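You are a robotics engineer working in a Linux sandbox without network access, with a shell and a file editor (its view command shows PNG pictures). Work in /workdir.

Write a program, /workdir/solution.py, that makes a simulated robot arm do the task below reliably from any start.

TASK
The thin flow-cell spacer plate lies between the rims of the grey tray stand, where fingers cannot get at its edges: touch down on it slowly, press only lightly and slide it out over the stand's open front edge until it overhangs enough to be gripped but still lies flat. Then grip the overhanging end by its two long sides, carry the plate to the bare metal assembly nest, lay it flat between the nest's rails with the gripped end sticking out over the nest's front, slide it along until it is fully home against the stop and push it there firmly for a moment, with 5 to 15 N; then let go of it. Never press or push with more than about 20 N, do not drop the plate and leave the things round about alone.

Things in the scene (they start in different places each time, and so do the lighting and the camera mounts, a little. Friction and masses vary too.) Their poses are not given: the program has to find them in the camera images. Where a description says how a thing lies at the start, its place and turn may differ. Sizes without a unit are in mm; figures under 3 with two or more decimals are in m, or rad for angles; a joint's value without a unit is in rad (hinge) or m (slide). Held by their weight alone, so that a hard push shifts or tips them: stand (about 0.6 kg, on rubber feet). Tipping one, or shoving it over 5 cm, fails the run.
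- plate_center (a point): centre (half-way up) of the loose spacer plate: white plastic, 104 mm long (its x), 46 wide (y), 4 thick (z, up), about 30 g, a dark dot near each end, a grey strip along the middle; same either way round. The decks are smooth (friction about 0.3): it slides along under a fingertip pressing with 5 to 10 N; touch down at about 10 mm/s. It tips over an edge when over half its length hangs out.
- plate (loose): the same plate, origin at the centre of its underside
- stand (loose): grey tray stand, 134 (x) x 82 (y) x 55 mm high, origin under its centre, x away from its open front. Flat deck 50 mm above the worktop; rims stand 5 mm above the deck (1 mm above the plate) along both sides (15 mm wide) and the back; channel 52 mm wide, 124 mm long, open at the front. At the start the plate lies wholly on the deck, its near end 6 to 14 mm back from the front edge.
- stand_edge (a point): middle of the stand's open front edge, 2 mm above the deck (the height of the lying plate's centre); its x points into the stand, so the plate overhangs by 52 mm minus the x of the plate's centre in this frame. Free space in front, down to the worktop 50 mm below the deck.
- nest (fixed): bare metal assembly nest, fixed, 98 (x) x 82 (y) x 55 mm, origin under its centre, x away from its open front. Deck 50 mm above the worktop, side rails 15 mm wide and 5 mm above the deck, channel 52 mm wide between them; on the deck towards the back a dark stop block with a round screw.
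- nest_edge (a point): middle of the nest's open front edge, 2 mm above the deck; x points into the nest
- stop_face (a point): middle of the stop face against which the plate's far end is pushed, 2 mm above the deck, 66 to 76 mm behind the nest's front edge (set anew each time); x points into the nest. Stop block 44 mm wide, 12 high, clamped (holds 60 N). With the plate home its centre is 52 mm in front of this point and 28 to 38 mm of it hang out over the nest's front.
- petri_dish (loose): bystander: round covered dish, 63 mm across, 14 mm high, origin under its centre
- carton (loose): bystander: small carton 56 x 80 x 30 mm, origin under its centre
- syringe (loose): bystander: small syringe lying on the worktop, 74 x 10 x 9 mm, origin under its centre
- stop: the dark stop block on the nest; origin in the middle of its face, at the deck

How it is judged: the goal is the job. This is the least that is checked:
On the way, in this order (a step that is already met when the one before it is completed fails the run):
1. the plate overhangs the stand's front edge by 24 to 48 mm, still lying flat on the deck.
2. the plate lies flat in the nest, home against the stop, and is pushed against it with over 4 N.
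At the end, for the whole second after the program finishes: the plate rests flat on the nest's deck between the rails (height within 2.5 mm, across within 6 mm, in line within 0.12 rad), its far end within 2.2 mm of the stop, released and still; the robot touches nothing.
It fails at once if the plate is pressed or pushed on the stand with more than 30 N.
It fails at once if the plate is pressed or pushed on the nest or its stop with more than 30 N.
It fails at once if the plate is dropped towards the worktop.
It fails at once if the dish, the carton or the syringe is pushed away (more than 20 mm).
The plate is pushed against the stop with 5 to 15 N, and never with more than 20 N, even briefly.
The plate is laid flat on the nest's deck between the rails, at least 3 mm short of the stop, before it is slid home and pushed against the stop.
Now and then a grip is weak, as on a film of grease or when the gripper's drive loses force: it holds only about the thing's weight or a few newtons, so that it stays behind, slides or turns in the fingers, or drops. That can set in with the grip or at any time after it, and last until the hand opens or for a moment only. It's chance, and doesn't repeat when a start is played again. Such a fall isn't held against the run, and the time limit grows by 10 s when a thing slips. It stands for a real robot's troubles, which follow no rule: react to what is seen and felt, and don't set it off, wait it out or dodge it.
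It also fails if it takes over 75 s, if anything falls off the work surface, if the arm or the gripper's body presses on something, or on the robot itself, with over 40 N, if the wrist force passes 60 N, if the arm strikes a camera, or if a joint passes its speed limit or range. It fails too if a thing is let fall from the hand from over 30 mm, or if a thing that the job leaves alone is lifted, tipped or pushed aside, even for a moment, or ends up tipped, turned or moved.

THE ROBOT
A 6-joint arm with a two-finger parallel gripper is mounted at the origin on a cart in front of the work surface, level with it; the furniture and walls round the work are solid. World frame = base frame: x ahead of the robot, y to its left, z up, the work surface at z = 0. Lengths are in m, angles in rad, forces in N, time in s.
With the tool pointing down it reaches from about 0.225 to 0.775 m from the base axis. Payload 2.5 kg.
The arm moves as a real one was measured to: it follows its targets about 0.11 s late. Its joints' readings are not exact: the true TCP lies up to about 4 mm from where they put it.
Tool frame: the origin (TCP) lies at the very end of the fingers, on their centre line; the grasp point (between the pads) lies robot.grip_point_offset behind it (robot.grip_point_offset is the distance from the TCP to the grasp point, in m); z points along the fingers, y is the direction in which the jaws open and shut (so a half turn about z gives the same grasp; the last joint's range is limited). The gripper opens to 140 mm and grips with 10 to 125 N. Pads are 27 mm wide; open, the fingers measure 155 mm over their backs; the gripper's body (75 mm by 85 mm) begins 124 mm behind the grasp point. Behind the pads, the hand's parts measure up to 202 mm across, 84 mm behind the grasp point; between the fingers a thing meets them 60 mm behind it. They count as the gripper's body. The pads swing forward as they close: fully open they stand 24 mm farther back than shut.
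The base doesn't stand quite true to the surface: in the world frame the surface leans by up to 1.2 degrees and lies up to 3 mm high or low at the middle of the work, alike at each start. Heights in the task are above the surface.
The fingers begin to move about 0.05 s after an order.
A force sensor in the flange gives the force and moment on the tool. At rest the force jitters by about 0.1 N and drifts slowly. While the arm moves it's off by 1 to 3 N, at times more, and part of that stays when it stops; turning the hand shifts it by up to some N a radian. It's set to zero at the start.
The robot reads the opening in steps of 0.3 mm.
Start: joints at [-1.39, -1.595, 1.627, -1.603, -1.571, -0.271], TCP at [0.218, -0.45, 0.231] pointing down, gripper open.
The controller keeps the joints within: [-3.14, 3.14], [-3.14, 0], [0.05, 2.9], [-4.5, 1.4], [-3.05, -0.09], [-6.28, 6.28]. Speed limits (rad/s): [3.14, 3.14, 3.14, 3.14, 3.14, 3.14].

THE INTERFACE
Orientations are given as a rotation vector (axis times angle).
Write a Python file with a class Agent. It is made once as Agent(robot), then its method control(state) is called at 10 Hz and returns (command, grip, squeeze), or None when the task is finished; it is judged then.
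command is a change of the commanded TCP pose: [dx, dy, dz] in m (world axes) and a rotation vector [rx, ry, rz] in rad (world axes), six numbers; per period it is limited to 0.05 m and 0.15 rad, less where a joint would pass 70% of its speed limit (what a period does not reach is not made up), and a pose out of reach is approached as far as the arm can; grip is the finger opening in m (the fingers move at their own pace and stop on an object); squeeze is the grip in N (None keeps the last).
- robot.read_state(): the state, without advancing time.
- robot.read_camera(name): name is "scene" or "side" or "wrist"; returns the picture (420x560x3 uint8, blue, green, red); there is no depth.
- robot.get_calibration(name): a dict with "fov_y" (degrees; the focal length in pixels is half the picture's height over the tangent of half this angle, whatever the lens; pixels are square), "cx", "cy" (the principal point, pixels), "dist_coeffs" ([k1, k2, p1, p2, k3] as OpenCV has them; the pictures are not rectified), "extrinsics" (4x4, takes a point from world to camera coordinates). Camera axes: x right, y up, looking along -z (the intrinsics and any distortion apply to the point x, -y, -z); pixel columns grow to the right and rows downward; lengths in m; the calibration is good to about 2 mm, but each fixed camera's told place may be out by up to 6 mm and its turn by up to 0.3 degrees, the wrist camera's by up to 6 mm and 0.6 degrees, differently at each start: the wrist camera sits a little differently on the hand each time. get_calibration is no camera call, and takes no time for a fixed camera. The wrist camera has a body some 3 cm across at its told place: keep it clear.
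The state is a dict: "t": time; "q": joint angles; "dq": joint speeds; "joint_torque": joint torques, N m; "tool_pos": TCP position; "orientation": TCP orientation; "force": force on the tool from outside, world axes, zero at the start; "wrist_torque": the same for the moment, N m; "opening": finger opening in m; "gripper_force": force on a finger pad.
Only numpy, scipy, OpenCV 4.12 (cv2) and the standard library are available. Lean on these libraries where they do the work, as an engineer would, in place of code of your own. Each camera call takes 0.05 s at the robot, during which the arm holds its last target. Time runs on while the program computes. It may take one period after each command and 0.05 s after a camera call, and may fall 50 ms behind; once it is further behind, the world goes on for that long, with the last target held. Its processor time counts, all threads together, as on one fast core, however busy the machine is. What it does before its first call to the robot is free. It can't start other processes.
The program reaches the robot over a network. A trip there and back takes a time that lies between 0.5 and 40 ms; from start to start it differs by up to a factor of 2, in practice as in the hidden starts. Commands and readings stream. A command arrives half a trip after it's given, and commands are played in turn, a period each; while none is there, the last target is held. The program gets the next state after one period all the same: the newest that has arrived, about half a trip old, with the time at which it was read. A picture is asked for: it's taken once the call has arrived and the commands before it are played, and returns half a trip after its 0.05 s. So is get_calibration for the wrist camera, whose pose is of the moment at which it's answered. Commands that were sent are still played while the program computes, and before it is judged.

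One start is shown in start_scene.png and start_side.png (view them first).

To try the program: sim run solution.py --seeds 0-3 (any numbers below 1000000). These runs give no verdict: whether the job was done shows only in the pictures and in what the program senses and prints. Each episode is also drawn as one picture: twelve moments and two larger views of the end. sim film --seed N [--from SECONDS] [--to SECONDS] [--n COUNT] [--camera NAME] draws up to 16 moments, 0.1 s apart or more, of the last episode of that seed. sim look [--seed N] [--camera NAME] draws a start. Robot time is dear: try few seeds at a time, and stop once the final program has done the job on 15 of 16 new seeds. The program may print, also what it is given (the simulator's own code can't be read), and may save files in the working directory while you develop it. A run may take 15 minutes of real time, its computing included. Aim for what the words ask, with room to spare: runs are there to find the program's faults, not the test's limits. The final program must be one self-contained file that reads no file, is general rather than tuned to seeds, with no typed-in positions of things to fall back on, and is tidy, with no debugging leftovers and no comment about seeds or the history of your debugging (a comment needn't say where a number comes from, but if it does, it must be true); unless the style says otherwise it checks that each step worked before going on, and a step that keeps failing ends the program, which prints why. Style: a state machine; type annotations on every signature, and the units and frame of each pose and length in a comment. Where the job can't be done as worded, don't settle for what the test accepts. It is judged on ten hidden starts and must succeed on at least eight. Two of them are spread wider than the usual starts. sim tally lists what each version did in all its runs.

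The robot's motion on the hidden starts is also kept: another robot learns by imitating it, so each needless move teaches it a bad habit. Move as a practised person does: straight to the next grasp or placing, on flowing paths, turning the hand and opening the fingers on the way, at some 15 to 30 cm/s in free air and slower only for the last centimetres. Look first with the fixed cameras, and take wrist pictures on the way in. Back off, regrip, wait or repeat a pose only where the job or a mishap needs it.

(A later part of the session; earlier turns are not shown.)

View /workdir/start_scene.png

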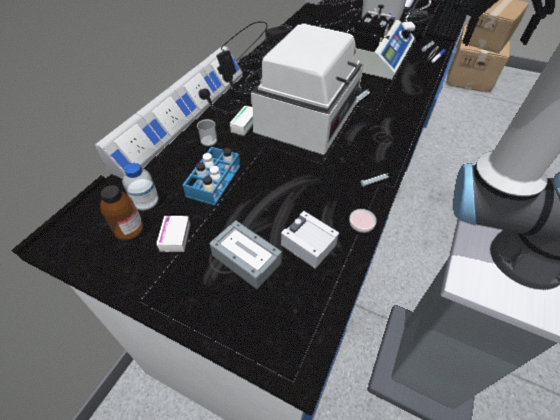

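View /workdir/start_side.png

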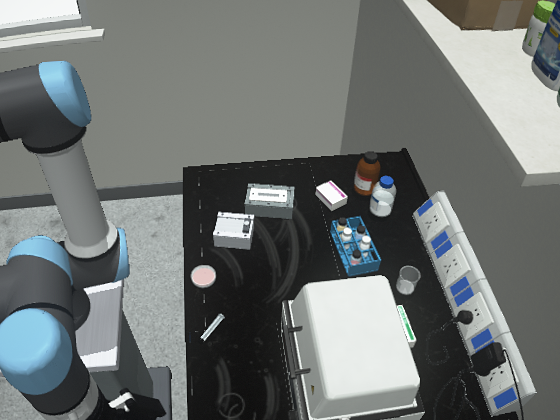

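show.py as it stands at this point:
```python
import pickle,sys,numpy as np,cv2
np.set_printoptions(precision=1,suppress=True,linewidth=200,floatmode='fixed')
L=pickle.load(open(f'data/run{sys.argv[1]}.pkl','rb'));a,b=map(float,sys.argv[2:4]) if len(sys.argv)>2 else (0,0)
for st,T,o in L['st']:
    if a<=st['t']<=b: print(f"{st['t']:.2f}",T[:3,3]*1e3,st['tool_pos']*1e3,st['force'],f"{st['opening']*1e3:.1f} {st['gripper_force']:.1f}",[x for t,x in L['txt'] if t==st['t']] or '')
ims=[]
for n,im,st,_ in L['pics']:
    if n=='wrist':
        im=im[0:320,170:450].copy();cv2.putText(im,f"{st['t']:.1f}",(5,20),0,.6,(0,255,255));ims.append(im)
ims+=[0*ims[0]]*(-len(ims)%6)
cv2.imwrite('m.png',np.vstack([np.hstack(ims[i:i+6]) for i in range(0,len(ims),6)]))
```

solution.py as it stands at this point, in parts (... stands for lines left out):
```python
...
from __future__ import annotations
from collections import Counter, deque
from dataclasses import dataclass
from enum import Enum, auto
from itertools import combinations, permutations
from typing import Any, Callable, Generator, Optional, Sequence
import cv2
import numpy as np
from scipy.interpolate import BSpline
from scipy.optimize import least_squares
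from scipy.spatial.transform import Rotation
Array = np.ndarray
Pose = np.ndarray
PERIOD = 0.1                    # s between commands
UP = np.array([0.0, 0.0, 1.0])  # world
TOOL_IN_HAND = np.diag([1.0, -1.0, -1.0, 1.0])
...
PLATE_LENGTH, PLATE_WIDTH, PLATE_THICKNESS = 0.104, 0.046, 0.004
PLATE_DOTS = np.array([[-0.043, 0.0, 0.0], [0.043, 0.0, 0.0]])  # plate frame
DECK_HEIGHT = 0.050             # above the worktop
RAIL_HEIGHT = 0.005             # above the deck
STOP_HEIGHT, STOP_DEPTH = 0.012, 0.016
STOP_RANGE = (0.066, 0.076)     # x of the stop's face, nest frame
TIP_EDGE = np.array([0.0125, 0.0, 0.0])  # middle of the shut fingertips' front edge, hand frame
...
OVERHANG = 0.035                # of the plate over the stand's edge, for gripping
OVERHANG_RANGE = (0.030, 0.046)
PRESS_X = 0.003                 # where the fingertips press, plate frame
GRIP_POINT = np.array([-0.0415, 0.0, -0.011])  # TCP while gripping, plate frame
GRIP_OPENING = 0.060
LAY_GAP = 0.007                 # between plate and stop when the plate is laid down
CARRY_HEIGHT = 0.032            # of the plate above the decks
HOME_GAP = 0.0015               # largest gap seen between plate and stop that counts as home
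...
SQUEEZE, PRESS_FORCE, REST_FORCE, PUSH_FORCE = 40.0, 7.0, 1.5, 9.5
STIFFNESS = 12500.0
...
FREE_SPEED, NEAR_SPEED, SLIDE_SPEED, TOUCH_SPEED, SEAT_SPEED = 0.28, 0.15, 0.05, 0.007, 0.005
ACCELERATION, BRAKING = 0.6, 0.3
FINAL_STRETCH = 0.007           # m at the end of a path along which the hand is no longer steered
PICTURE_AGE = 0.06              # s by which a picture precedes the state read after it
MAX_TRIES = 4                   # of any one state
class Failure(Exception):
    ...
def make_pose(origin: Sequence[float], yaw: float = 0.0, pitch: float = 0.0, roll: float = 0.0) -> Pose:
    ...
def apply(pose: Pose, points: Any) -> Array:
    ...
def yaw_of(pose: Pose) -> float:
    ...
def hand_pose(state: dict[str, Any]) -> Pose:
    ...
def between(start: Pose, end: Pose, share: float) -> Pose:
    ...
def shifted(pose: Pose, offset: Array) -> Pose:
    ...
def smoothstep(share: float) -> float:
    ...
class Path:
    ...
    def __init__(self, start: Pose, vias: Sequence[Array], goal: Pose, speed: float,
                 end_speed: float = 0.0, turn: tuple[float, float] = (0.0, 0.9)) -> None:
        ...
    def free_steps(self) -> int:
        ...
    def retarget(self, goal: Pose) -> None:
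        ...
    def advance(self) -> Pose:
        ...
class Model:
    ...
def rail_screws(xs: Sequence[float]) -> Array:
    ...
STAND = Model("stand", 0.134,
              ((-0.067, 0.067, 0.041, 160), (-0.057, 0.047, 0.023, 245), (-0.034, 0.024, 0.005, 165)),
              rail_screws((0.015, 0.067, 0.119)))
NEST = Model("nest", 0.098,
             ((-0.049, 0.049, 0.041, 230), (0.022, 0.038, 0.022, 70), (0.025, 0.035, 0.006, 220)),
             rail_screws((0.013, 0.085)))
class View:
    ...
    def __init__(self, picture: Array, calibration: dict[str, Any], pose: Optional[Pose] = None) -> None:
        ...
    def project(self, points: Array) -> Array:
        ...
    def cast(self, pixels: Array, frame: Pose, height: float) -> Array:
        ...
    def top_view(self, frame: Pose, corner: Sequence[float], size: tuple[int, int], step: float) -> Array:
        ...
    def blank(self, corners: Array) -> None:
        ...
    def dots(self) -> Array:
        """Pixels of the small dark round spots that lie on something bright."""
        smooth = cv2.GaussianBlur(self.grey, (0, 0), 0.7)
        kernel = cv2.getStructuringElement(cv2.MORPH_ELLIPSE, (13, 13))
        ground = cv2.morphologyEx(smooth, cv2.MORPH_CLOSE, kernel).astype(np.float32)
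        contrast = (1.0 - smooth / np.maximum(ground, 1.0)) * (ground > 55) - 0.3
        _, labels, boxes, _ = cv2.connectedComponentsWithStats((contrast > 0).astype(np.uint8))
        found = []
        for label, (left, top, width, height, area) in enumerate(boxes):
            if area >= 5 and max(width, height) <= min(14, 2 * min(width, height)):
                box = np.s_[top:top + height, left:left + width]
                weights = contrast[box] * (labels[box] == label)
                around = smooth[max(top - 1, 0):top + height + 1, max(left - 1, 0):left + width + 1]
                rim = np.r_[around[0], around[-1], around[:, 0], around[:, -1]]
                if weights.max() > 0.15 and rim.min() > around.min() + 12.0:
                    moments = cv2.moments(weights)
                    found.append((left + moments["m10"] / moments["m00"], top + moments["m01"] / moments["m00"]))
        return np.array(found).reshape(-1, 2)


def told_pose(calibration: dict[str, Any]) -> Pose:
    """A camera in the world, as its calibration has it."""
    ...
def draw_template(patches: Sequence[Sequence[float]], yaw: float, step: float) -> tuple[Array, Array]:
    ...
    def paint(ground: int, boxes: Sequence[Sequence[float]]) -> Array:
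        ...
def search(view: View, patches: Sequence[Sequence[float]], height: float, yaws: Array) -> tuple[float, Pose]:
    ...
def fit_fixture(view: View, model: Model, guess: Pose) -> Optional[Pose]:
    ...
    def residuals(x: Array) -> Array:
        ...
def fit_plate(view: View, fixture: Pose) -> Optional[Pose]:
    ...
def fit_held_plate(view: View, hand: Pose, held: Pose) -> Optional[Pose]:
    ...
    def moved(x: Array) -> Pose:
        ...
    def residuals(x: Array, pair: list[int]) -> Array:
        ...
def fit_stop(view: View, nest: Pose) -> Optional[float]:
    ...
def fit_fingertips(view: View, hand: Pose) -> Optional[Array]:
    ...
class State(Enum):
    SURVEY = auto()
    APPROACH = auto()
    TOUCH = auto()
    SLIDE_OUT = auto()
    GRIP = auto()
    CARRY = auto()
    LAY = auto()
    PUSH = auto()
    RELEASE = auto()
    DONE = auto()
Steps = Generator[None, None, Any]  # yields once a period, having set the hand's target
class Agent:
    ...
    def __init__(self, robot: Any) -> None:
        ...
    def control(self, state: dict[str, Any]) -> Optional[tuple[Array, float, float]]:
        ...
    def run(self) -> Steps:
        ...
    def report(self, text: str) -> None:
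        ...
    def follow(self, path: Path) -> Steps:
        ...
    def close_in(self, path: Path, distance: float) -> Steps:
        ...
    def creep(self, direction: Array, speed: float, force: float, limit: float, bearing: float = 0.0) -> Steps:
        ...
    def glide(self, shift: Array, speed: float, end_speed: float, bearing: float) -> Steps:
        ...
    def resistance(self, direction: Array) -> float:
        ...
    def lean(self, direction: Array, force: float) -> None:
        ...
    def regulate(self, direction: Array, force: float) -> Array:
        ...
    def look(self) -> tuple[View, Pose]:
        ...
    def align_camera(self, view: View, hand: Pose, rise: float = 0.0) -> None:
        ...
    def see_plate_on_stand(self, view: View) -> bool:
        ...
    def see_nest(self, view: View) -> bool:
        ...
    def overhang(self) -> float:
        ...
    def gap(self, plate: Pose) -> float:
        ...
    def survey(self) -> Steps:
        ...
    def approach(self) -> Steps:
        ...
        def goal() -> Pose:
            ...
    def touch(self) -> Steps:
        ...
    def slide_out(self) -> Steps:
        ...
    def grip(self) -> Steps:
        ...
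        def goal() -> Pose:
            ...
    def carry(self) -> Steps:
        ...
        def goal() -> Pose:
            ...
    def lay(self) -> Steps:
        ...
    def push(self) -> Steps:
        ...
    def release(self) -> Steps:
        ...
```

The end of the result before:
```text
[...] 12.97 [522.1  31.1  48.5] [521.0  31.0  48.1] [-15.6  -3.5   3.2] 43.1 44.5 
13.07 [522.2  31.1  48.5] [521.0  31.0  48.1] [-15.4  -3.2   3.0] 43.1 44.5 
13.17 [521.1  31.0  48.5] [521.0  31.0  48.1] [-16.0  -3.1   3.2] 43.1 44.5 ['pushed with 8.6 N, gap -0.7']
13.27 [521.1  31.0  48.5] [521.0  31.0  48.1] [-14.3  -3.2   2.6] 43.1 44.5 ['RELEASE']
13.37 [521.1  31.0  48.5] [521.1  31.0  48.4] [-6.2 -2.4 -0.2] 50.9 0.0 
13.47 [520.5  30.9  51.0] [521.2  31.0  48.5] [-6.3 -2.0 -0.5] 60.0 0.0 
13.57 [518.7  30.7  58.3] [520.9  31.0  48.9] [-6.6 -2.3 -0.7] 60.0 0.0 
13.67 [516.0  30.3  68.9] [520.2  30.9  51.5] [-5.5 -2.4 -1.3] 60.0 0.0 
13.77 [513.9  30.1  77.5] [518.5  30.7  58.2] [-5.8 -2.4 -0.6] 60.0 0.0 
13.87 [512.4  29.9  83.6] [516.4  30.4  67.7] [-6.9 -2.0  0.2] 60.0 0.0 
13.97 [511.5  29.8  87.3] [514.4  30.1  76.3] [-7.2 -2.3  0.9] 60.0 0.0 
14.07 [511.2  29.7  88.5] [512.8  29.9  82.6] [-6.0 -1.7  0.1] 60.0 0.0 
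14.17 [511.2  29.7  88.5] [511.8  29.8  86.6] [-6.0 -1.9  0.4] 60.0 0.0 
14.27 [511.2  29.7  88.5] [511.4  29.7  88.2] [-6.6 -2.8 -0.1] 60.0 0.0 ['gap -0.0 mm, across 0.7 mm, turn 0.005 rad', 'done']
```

```bash
cd /workdir; python3 show.py 1 2.5 9; cp m.png m1.png; python3 show.py 3; cp m.png m3.png; python3 show.py 6 9 14.2; cp m.png m6.png; python3 show.py 5 7.3 13; python3 -c "
import cv2,numpy as np
cv2.imwrite('m.png',np.vstack([cv2.imread(f) for f in('m1.png','m3.png','m.png','m6.png')]))"
```

View /workdir/m.png

```text
2.54 [493.8 -28.0 143.3] [458.8 -32.7 150.7] [1.0 5.7 0.0] 0.0 0.0 
2.64 [516.1 -29.3 136.3] [475.0 -28.4 147.3] [1.4 5.4 0.8] 0.0 0.0 
2.74 [535.9 -30.4 125.8] [493.0 -28.3 143.5] [0.1 3.8 1.5] 0.0 0.0 
2.91 [550.7 -31.3 113.1] [517.8 -29.4 135.2] [-0.8  4.3  0.8] 0.0 0.0 
3.01 [560.2 -31.8  99.4] [534.0 -30.4 126.6] [0.3 4.8 0.8] 0.0 0.0 
3.11 [565.5 -32.1  86.7] [548.5 -31.2 114.3] [ 2.2  3.7 -0.4] 0.0 0.0 
3.21 [567.9 -32.2  76.1] [558.5 -31.8 100.8] [ 3.2  3.9 -1.4] 0.0 0.0 
3.31 [568.8 -32.3  68.2] [564.3 -32.1  88.2] [ 1.0  5.1 -0.4] 0.0 0.0 
3.48 [568.8 -32.3  68.2] [567.8 -32.2  75.5] [2.0 4.7 1.1] 0.0 0.0 
3.64 [568.8 -32.3  68.2] [568.5 -32.2  68.5] [ 2.3  4.6 -0.9] 0.0 0.0 
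9.07 [442.0 270.8  42.8] [441.9 270.8  42.9] [-3.2  0.2  0.1] 52.2 0.0 
9.17 [442.0 270.7  45.7] [442.0 270.9  43.0] [-4.3 -0.6  3.7] 43.4 41.0 ['CARRY']
9.33 [442.6 269.1  54.2] [442.0 270.8  43.4] [-3.1 -0.6 -0.7] 43.4 40.7 
9.43 [444.9 263.0  63.9] [441.9 270.4  46.3] [-3.2 -0.6 -1.3] 43.4 40.7 
9.53 [448.6 253.3  69.6] [442.7 268.5  53.7] [-3.8 -0.0  0.7] 43.4 40.7 
9.63 [454.1 238.7  72.8] [445.1 262.9  62.4] [-3.4  0.0 -0.2] 43.4 40.5 
9.73 [461.7 218.5  74.9] [448.8 253.4  68.6] [-5.2  0.7 -0.3] 45.4 8.2 ['held [-0.1 -0.  -0.8] dip 1.2']
9.90 [471.0 194.0  76.2] [455.1 236.5  72.9] [-4.5  3.0 -0.0] 43.1 44.5 
10.00 [479.5 171.4  76.8] [461.6 219.3  74.6] [-4.2  1.3 -0.9] 43.1 44.5 
10.10 [487.1 151.5  77.0] [470.3 196.6  75.9] [-3.9  0.1  1.1] 43.1 44.5 
10.20 [493.6 134.3  76.9] [478.8 174.2  76.6] [-2.9 -1.2 -0.1] 43.1 44.5 
10.30 [499.1 119.8  76.5] [486.4 154.0  76.9] [-2.9 -1.0 -0.1] 43.1 44.5 
10.40 [503.5 108.0  75.7] [492.9 136.5  76.8] [-4.6 -0.4 -0.4] 43.1 44.5 
10.50 [507.3  98.7  74.2] [498.4 121.7  76.4] [-3.3  0.7  0.3] 43.1 44.5 ['held [-0.3 -0.  -7.3] dip 8.8']
10.66 [510.5  91.5  70.1] [503.8 107.5  75.5] [-4.2 -0.2  0.6] 43.1 44.5 
10.76 [512.9  86.6  61.0] [507.0  99.8  73.9] [-4.4 -1.3 -0.2] 43.1 44.5 
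10.86 [513.8  85.0  53.1] [510.3  92.6  69.7] [-3.5 -0.6  1.4] 43.1 44.5 
10.96 [513.9  83.6  48.2] [512.5  87.7  61.9] [-3.8 -0.6  0.5] 43.1 44.5 ['held [-0.2  0.  -7.3] dip 8.9']
11.12 [513.9  83.5  46.0] [513.9  84.9  53.1] [-4.8 -0.2  4.8] 43.1 44.8 
11.22 [513.9  83.5  45.5] [514.1  84.0  49.2] [-3.8 -0.2  3.7] 43.1 44.8 ['LAY']
11.32 [513.9  83.5  45.0] [514.1  83.7  46.8] [-4.4  0.2  4.4] 43.1 44.8 
11.43 [513.9  83.5  44.5] [514.1  83.6  45.9] [-5.2 -0.2  4.4] 43.1 44.7 
11.53 [513.9  83.5  44.0] [514.1  83.6  45.3] [-4.5 -0.1  4.3] 43.1 44.7 
11.62 [513.9  83.5  43.5] [514.1  83.6  44.8] [-4.4 -0.1  3.8] 43.1 44.7 
11.72 [513.9  83.5  44.5] [514.2  83.6  44.5] [-6.6 -0.2 10.8] 43.1 45.2 
11.82 [515.3  83.4  44.5] [514.3  83.6  44.5] [-6.8 -0.1 10.5] 43.1 45.2 ['laid 7.1 mm short of the stop [16.68112838  0.20762334  5.52187167]', 'PUSH']
11.99 [516.9  83.3  44.4] [514.4  83.6  44.7] [-5.0 -0.7  4.0] 43.1 44.7 
12.09 [518.6  83.2  44.4] [515.5  83.5  44.7] [-5.1 -0.6  4.0] 43.1 44.7 
12.19 [519.9  83.1  44.3] [517.0  83.3  44.7] [-5.2 -0.6  3.5] 43.1 44.7 
12.29 [520.4  83.0  44.3] [518.6  83.2  44.7] [-5.2 -1.3  4.1] 43.1 44.7 
12.39 [520.9  83.0  44.2] [519.8  83.1  44.6] [-5.5 -0.9  4.7] 43.1 44.7 
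12.49 [521.4  83.0  44.2] [520.5  83.0  44.6] [-5.2 -0.9  5.3] 43.1 44.8 
12.59 [521.9  82.9  44.2] [521.1  83.0  44.6] [-5.0 -1.1  5.7] 43.1 44.8 
12.69 [521.8  82.9  44.2] [521.3  83.0  44.5] [-9.3 -0.7  6.8] 43.1 44.9 
12.79 [521.9  82.9  44.4] [521.4  83.0  44.5] [-12.6  -0.6  11.2] 43.1 45.4 
12.89 [521.9  82.9  44.5] [521.4  83.0  44.5] [-12.3  -0.5  10.3] 43.1 45.3 
12.99 [522.0  82.9  44.6] [521.4  83.0  44.5] [-11.7  -0.4   8.1] 43.1 45.1 
13.09 [522.1  82.9  44.6] [521.4  83.0  44.5] [-11.5  -0.5   7.1] 43.1 45.0 
13.19 [522.2  82.9  44.6] [521.4  83.0  44.5] [-12.0  -0.3   6.6] 43.1 45.0 
13.29 [522.3  82.9  44.6] [521.4  83.0  44.5] [-12.3  -0.4   6.9] 43.1 45.0 
13.39 [522.3  82.9  44.7] [521.5  83.0  44.5] [-12.9  -0.5   6.8] 43.1 45.1 
13.49 [522.4  82.9  44.7] [521.5  83.0  44.5] [-12.9  -0.5   6.9] 43.1 45.1 
13.59 [522.4  82.9  44.7] [521.5  83.0  44.6] [-13.5  -0.4   7.1] 43.1 45.1 
13.69 [522.4  82.9  44.8] [521.5  83.0  44.6] [-13.7  -0.7   6.6] 43.1 45.0 
13.79 [522.4  82.9  44.8] [521.5  83.0  44.6] [-13.6  -0.9   6.6] 43.1 45.0 
13.89 [521.6  82.9  44.8] [521.5  83.0  44.6] [-13.4  -0.5   6.5] 43.1 45.0 ['pushed with 8.2 N, gap -0.2']
13.99 [521.6  82.9  44.8] [521.5  83.0  44.6] [-11.3  -0.5   4.4] 43.1 44.9 ['RELEASE']
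14.09 [521.6  82.9  44.8] [521.5  83.0  44.7] [-3.4 -1.0  0.0] 50.9 0.0 
14.19 [521.0  83.0  47.2] [521.6  82.9  44.8] [-3.5 -0.8 -0.0] 60.0 0.0 
7.32 [447.3  -8.2  44.9] [447.2  -8.2  45.3] [-1.5 -2.1  0.2] 60.0 0.0 
7.42 [447.3  -8.2  44.9] [447.3  -8.2  44.9] [-1.7 -2.2 -0.1] 52.2 0.0 
7.52 [447.3  -8.0  47.7] [447.4  -8.2  45.0] [-2.7 -1.6  3.8] 43.4 41.0 ['CARRY']
7.67 [447.3  -5.6  55.7] [447.3  -8.1  45.4] [-1.2 -2.2 -0.7] 43.4 40.7 
7.78 [447.4   2.2  64.2] [447.1  -7.6  48.2] [-1.2 -1.9 -0.8] 43.4 40.7 
7.88 [447.6  16.3  70.4] [447.3  -4.9  55.1] [-0.9 -3.3 -0.7] 43.4 40.7 
7.97 [447.8  35.0  73.4] [447.5   2.6  63.0] [-0.1 -2.1 -0.2] 43.4 40.7 ['held [-0.2 -0.  -0.9] dip 0.1']
8.13 [448.1  59.5  75.3] [447.8  18.2  70.4] [-0.9 -3.0 -0.2] 43.4 40.7 
8.23 [448.4  86.5  76.4] [448.0  34.6  73.0] [-0.2 -2.5 -0.8] 43.4 40.7 
8.33 [448.7 113.5  77.0] [448.4  57.7  74.9] [-0.7 -1.7  0.4] 43.4 40.7 
8.43 [449.0 140.5  77.2] [448.8  83.9  76.2] [-0.3 -2.2 -0.1] 43.4 40.7 
8.53 [449.4 167.6  77.3] [449.1 110.8  76.9] [-1.1 -1.3 -0.4] 43.4 40.7 
8.63 [449.7 193.3  77.2] [449.4 137.8  77.2] [-0.5 -0.3 -0.3] 43.4 40.7 
8.73 [449.9 216.2  76.9] [449.7 164.6  77.3] [ 1.0 -1.8 -0.6] 43.4 40.7 
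8.83 [450.2 236.4  76.4] [450.0 190.2  77.2] [ 0.3 -1.2  0.7] 43.4 40.7 
8.93 [450.4 253.7  75.7] [450.2 213.4  77.0] [-0.6 -1.3  1.2] 43.4 40.7 
9.03 [450.5 268.2  74.7] [450.3 233.8  76.5] [-1.2 -1.3 -0.4] 43.4 40.7 
9.13 [450.7 279.9  73.1] [450.5 251.4  75.8] [-0.9 -0.2  0.7] 43.4 40.7 
9.23 [452.6 284.8  68.7] [450.6 266.2  74.7] [-1.4 -1.7  0.1] 43.4 40.7 ['held [-0.2  0.  -1. ] dip 0.3']
9.39 [454.5 286.0  60.8] [451.0 279.7  72.5] [-1.3 -1.8  0.1] 43.4 40.7 
9.49 [454.4 288.6  53.7] [452.6 283.8  68.6] [-1.0 -1.9  1.1] 44.7 21.1 ['held [-0.3 -0.   0.4] dip -1.3']
9.65 [454.4 289.0  48.9] [454.3 286.3  60.2] [ 0.0 -1.9  1.5] 44.7 20.3 
9.75 [454.4 289.1  46.8] [454.4 288.1  54.6] [-0.6 -1.9 -0.0] 44.7 20.3 
9.85 [454.4 289.1  46.3] [454.3 288.8  49.7] [-1.0 -1.6  0.3] 44.7 20.3 ['LAY']
9.95 [454.4 289.1  45.8] [454.3 289.0  47.2] [-0.7 -1.8 -0.4] 44.7 20.3 
10.05 [454.4 289.1  45.3] [454.3 289.0  46.3] [-0.6 -1.7 -0.1] 44.7 20.3 
10.15 [454.4 289.1  44.8] [454.3 289.1  45.8] [-0.4 -1.6 -0.4] 44.7 20.3 
10.25 [454.4 289.1  44.3] [454.4 289.0  45.3] [-0.5 -1.9 -0.4] 44.7 20.3 
10.35 [454.4 289.1  43.8] [454.4 289.1  44.8] [-0.6 -1.5 -0.1] 44.7 20.3 
10.45 [454.4 289.1  43.3] [454.4 289.1  44.3] [-0.6 -1.2 -0.1] 44.7 20.3 
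10.55 [454.4 289.1  42.8] [454.4 289.1  43.8] [-0.9 -1.4  0.7] 44.7 20.3 
10.65 [454.4 289.1  42.3] [454.4 289.1  43.3] [-1.0 -1.4  0.5] 44.7 20.3 
10.75 [454.4 289.1  41.8] [454.4 289.1  42.8] [-0.8 -1.8  1.1] 44.7 20.3 
10.85 [454.4 289.1  41.3] [454.4 289.1  42.4] [-0.8 -1.5  1.5] 44.7 20.3 
10.95 [454.4 289.1  40.8] [454.4 289.1  41.9] [-0.8 -1.7  1.4] 44.7 20.3 
11.05 [454.4 289.1  40.3] [454.4 289.1  41.4] [-0.6 -1.8  1.6] 44.7 20.3 
11.15 [454.4 289.1  39.8] [454.4 289.1  40.9] [-0.8 -1.8  0.7] 44.7 20.3 
11.25 [454.4 289.1  39.8] [454.4 289.1  40.3] [-0.8 -1.8  1.2] 44.7 20.3
```

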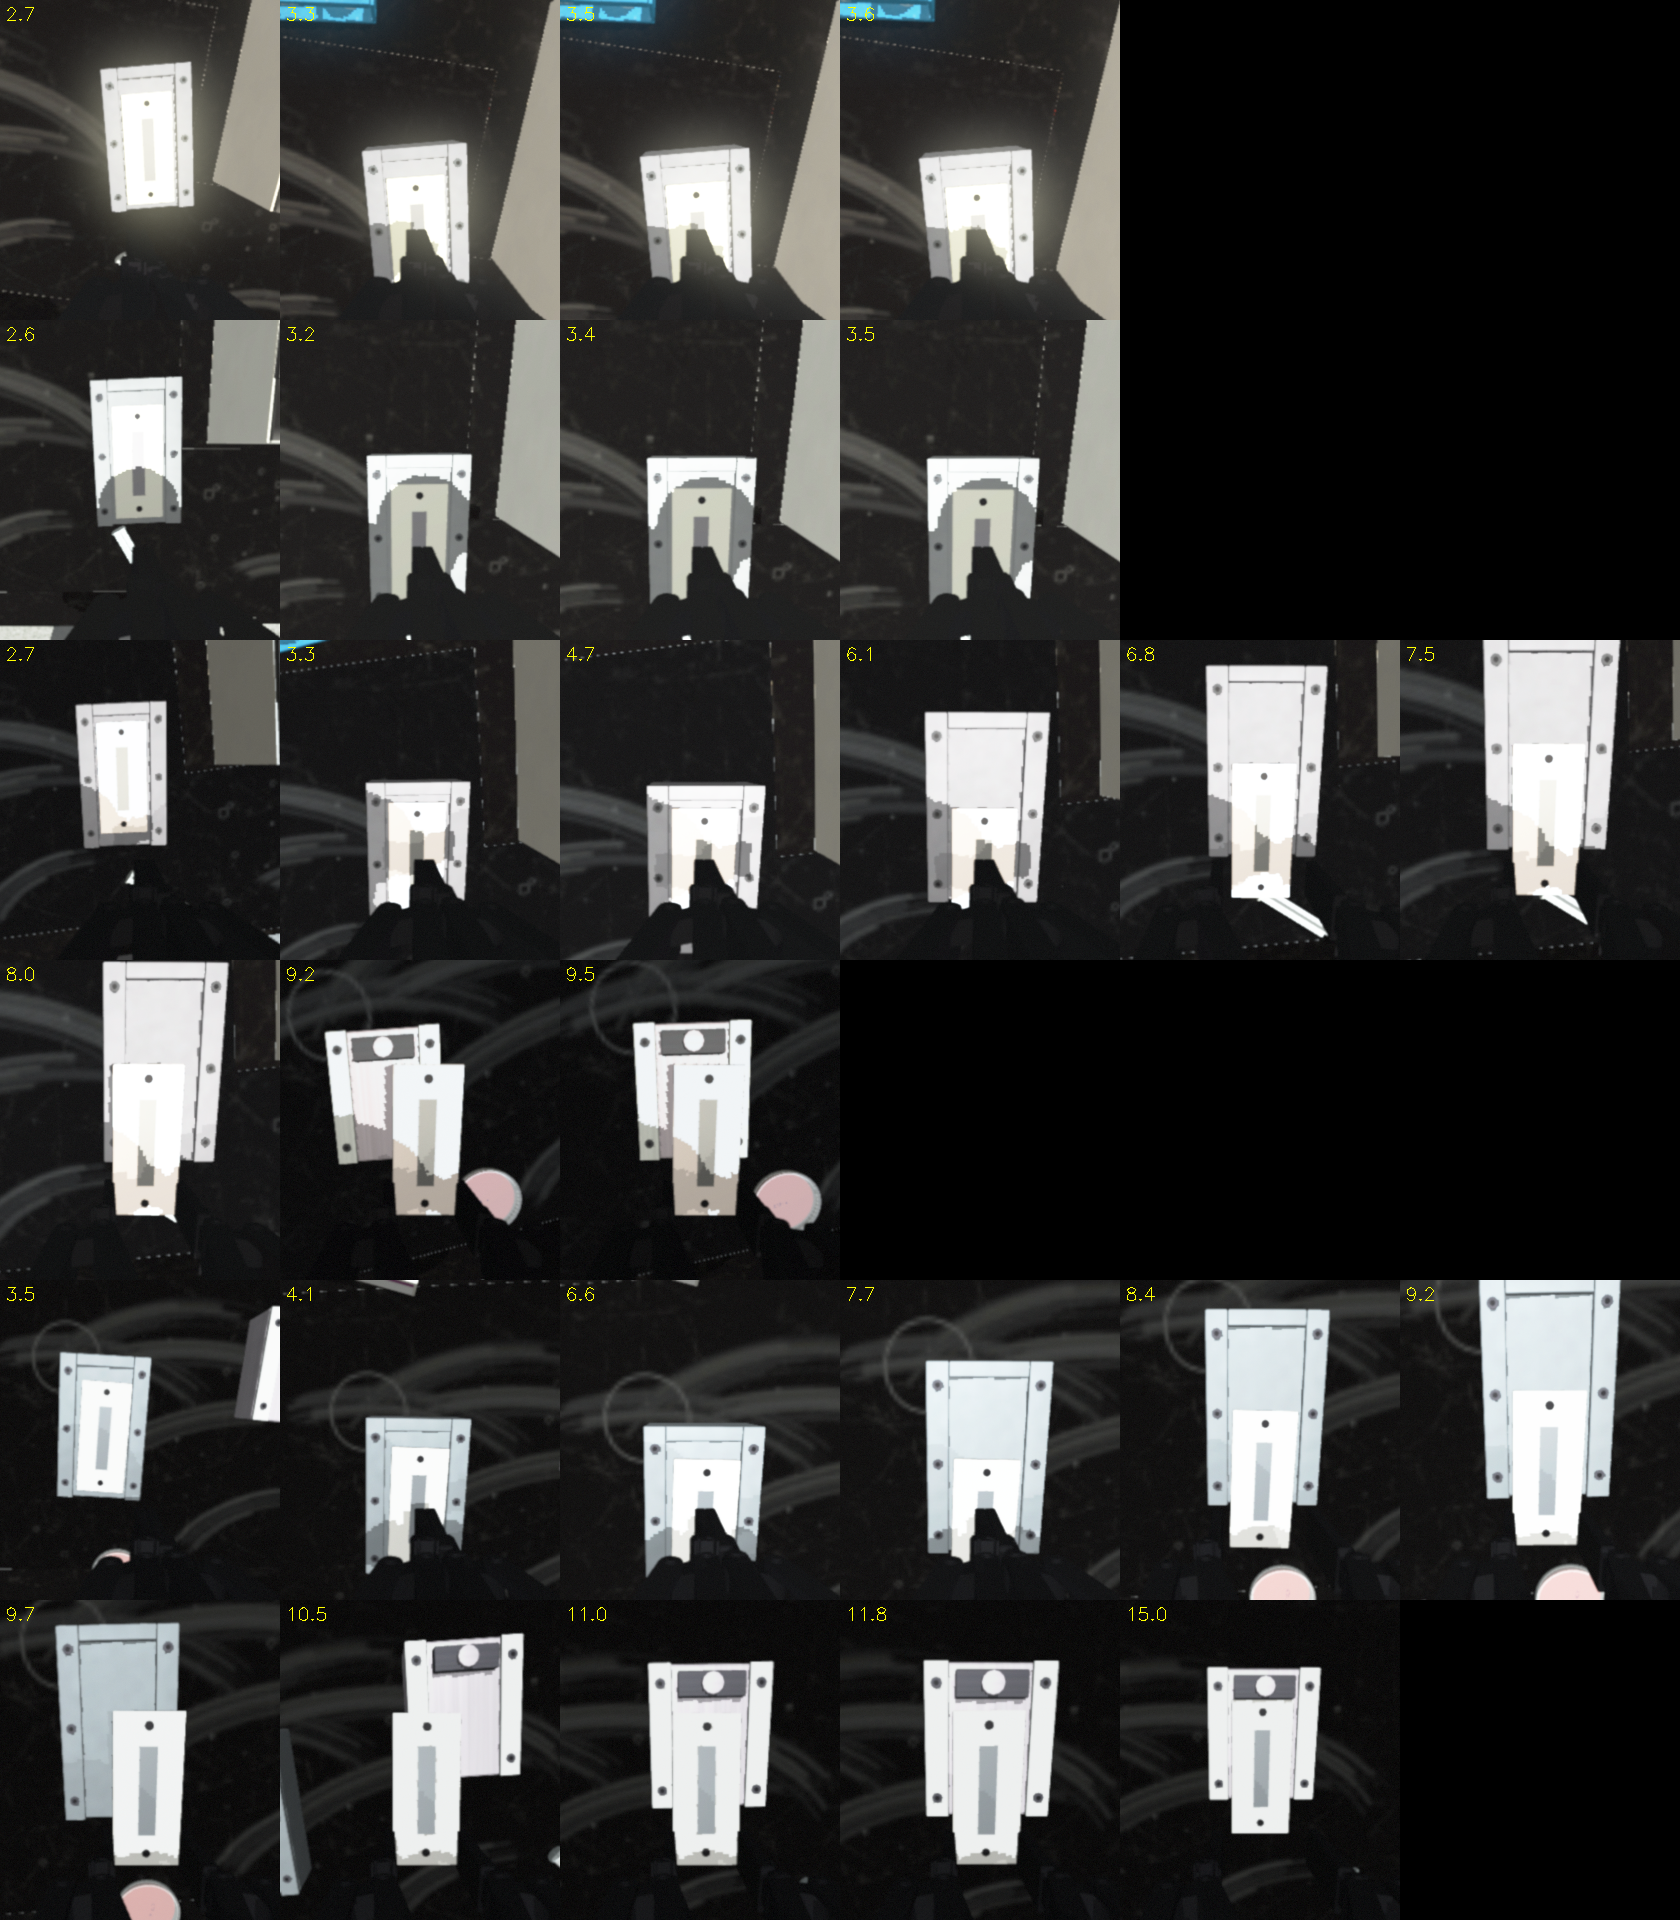

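```bash
cd /workdir; python3 - <<'E'
s=open('solution.py').read()
i=s.index('        contrast = (1.0 - smooth');j=s.index('        return np.array(found)')
s=s[:i]+'''        contrast = (1.0 - smooth / np.maximum(ground, 1.0)) * (ground > 55)
        blurred = cv2.GaussianBlur(contrast, (0, 0), 1.3)
        peaks = (blurred > 0.11) & (blurred == cv2.dilate(blurred, np.ones((7, 7), np.uint8)))
        reach, found = 7, []
        for row, column in np.argwhere(peaks[reach:-reach, reach:-reach]):
            window = np.s_[row:row + 2 * reach + 1, column:column + 2 * reach + 1]
            weights = contrast[window] - 0.5 * contrast[window][reach, reach]
            labels = cv2.connectedComponents((weights > 0).astype(np.uint8), connectivity=4)[1]
            spot = (labels == labels[reach, reach]).astype(np.uint8)
            _, _, width, height = cv2.boundingRect(spot)
            if spot.sum() < 7 or max(width, height) > min(12, 2 * min(width, height)):
                continue
            rim = cv2.dilate(spot, np.ones((3, 3), np.uint8)) > spot
            if smooth[window][rim].min() > smooth[window][reach, reach] + 6.0:
                moments = cv2.moments(weights * spot)
                found.append((column + moments["m10"] / moments["m00"], row + moments["m01"] / moments["m00"]))
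'''+s[j:]
open('solution.py','w').write(s)
E
cat > off.py <<'E'
import pickle,time,sys
from solution import *
np.set_printoptions(precision=1,suppress=True,linewidth=200,floatmode='fixed')
ims=[]
for s in sys.argv[1:]:
    L=pickle.load(open(f'data/run{s}.pkl','rb'))
    for i,vp,h,stand,nest,held,plate in L['looks']:
        _,im,st,_=L['pics'][i];v=View(im,L['cal'],vp);t=time.process_time();d=v.dots();t=time.process_time()-t
        S=fit_fixture(v,STAND,stand);N=fit_fixture(v,NEST,nest);tip=fit_fingertips(v,h) if st['opening']<.005 else '-'
        P=None if S is None else fit_plate(v,S)
        f=lambda T:None if T is None else np.r_[T[:3,3]*1e3,np.degrees(yaw_of(T))]
        print(s,f"{st['t']:.1f} {len(d)} {t*1e3:.0f}ms",'S',f(S),'P',f(P),'N',f(N),None if N is None else fit_stop(v,N),'tip',tip)
        im=im.copy()
        for p in d: cv2.circle(im,p.round().astype(int),7,(0,0,255))
        ims.append(im[0:300,200:440])
ims=ims[:40];ims+=[0*ims[0]]*(-len(ims)%8)
cv2.imwrite('m.png',np.vstack([np.hstack(ims[i:i+8]) for i in range(0,len(ims),8)]))
E
python3 off.py 1 3 5 0 4 6
```

View /workdir/m.png

```text
1 2.7 14 19ms S [499.3 -47.1  52.5  13.2] P [58.4  1.0  4.0 -0.5] N None None tip None
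1 3.3 5 14ms S [499.9 -47.7  53.0  13.2] P [58.4  0.7  4.0  0.0] N None None tip [305.8 229.4]
1 3.5 5 14ms S [503.6 -52.0  53.0  13.3] P [58.4  0.6  4.0  0.0] N None None tip [305.8 229.4]
1 3.6 5 13ms S [503.6 -52.1  52.9  13.3] P [58.5  0.7  4.0  0.0] N None None tip [305.8 229.4]
3 2.6 19 18ms S [454.8 -43.5  54.8   2.6] P [58.9 -0.3  4.0 -0.1] N None None tip None
3 3.2 11 15ms S [456.5 -44.3  54.7   2.6] P [59.1 -0.5  4.0  0.0] N None None tip [312.2 226.3]
3 3.4 10 13ms S [457.1 -44.3  54.5   2.6] P [59.0 -0.5  4.0  0.0] N None None tip [312.2 226.3]
3 3.5 10 15ms S [457.3 -44.4  54.6   2.6] P [59.0 -0.5  4.0  0.0] N None None tip [312.2 226.3]
5 2.7 15 14ms S [472.2 -12.5  49.3  -6.2] P [66.0  0.6  4.0 -0.2] N None None tip None
5 3.3 8 14ms S [473.6 -12.5  49.6  -6.3] P [66.1  0.5  4.0  0.0] N None None tip [313.5 219.4]
5 4.7 6 12ms S [469.5 -11.3  47.2  -6.1] P [65.9  0.3  4.0  0.0] N None None tip [314.3 219.1]
5 6.1 8 12ms S [470.2 -11.0  52.0  -6.2] P [18.9  0.1  4.0  0.0] N None None tip [314.3 219.1]
5 6.8 12 15ms S [470.9 -10.8  51.8  -6.3] P [17.8  0.0  4.0 -0.1] N None None tip -
5 7.5 11 13ms S [470.4 -11.0  52.3  -6.2] P [18.1  0.2  4.0 -0.4] N None None tip -
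5 8.0 9 13ms S [470.3 -11.8  51.4  -6.2] P None N None None tip -
5 9.2 7 10ms S None P None N [478.7 282.9  50.8 -13.0] 0.0755 tip -
5 9.5 7 10ms S None P None N None None tip -
0 3.4 17 10ms S [485.2 208.1  53.2 -13.4] P [65.6  1.3  4.0  0.8] N [544.3  34.9  51.3   7.0] 0.06625 tip None
0 3.9 19 14ms S [485.4 207.0  53.4 -13.5] P None N [544.5  34.1  52.0   6.9] 0.06725 tip [313.5 230.4]
0 6.0 18 12ms S [489.3 206.4  51.7 -13.3] P [65.8  2.1  4.0  0.0] N None None tip [313.8 229.6]
0 7.3 12 13ms S [488.9 207.2  50.6 -13.5] P [18.5 -0.5  4.0  0.0] N None None tip [313.7 230.2]
0 8.0 15 13ms S [489.6 207.3  51.0 -13.4] P [17.4 -1.1  4.0  0.8] N None None tip -
0 8.8 13 13ms S [489.1 207.3  50.7 -13.4] P [17.6 -1.1  4.0  0.7] N None None tip -
0 9.3 13 13ms S [488.9 207.6  51.0 -13.4] P None N None None tip -
0 10.1 18 13ms S [487.9 207.5  52.7 -13.5] P None N [547.0  34.2  50.0   6.9] 0.06625 tip -
0 10.4 18 14ms S [487.4 207.3  53.5 -13.4] P None N [546.6  34.2  51.2   7.0] 0.06625 tip -
0 11.0 16 14ms S [487.9 207.0  52.9 -13.5] P None N [547.0  33.6  50.7   7.0] 0.06625 tip -
0 14.3 15 14ms S [487.7 207.2  53.1 -13.5] P None N [546.7  34.0  50.5   7.0] 0.066 tip -
4 4.0 15 15ms S [475.2 412.8  45.6 -11.5] P [62.4  1.6  4.0 -0.2] N None None tip None
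4 4.5 11 12ms S [476.1 412.1  46.6 -11.4] P [62.6  1.5  4.0  0.0] N None None tip [311.2 222.3]
4 5.8 10 13ms S [473.7 411.8  45.5 -11.5] P [62.6  1.7  4.0  0.0] N None None tip [311.5 221.8]
4 7.1 15 16ms S [474.8 412.4  49.0 -11.5] P [18.3 -0.3  4.0  0.0] N None None tip [311.5 221.8]
4 7.7 17 15ms S [475.0 412.7  48.9 -11.5] P [17.3 -0.3  4.0 -0.2] N None None tip -
4 8.5 16 14ms S [475.0 412.8  48.9 -11.5] P [17.4 -0.3  4.0 -0.1] N None None tip -
4 9.0 13 14ms S [474.5 413.7  48.1 -11.4] P None N None None tip -
4 10.3 7 9ms S None P None N [573.0  56.4  49.4  -8.8] 0.07375 tip -
4 10.7 7 9ms S None P None N [572.7  55.3  50.0  -8.7] 0.074 tip -
4 11.8 6 9ms S None P None N [573.1  54.9  49.6  -8.8] 0.07375 tip -
4 15.2 9 10ms S None P None N [572.8  55.1  49.4  -8.8] 0.074 tip -
6 3.5 21 12ms S [464.2 267.3  54.6  -3.2] P [59.1 -1.7  4.0 -1.2] N [538.5  80.6  53.7  -4.5] 0.07525 tip None
6 4.1 10 8ms S [464.9 266.8  55.7  -3.2] P None N None None tip [314.3 228.3]
6 6.6 7 9ms S [467.4 268.2  54.9  -3.3] P [59.5 -2.4  4.0  0.0] N None None tip [315.2 228.6]
6 7.7 8 11ms S [465.5 267.9  49.6  -3.2] P [18.2 -0.3  4.0  0.0] N None None tip [315.2 228.6]
6 8.4 13 10ms S [466.2 268.2  49.8  -3.2] P [17.2  0.4  4.0 -1.2] N None None tip -
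6 9.2 12 10ms S [465.7 268.2  49.6  -3.2] P [17.2  0.4  4.0 -1.1] N None None tip -
6 9.7 12 10ms S [465.3 268.4  49.8  -3.3] P None N None None tip -
6 10.5 13 10ms S [464.1 269.3  50.8  -3.2] P None N [538.3  82.7  49.6  -4.5] 0.0755 tip -
6 11.0 14 11ms S [464.4 268.2  51.2  -3.3] P None N [538.4  81.5  49.7  -4.5] 0.0755 tip -
6 11.8 12 11ms S [464.5 267.9  51.1  -3.2] P None N [538.5  81.4  49.7  -4.5] 0.07575 tip -
6 15.0 13 10ms S [464.2 268.2  51.0  -3.3] P None N [538.3  81.5  49.6  -4.5] 0.0755 tip -
```

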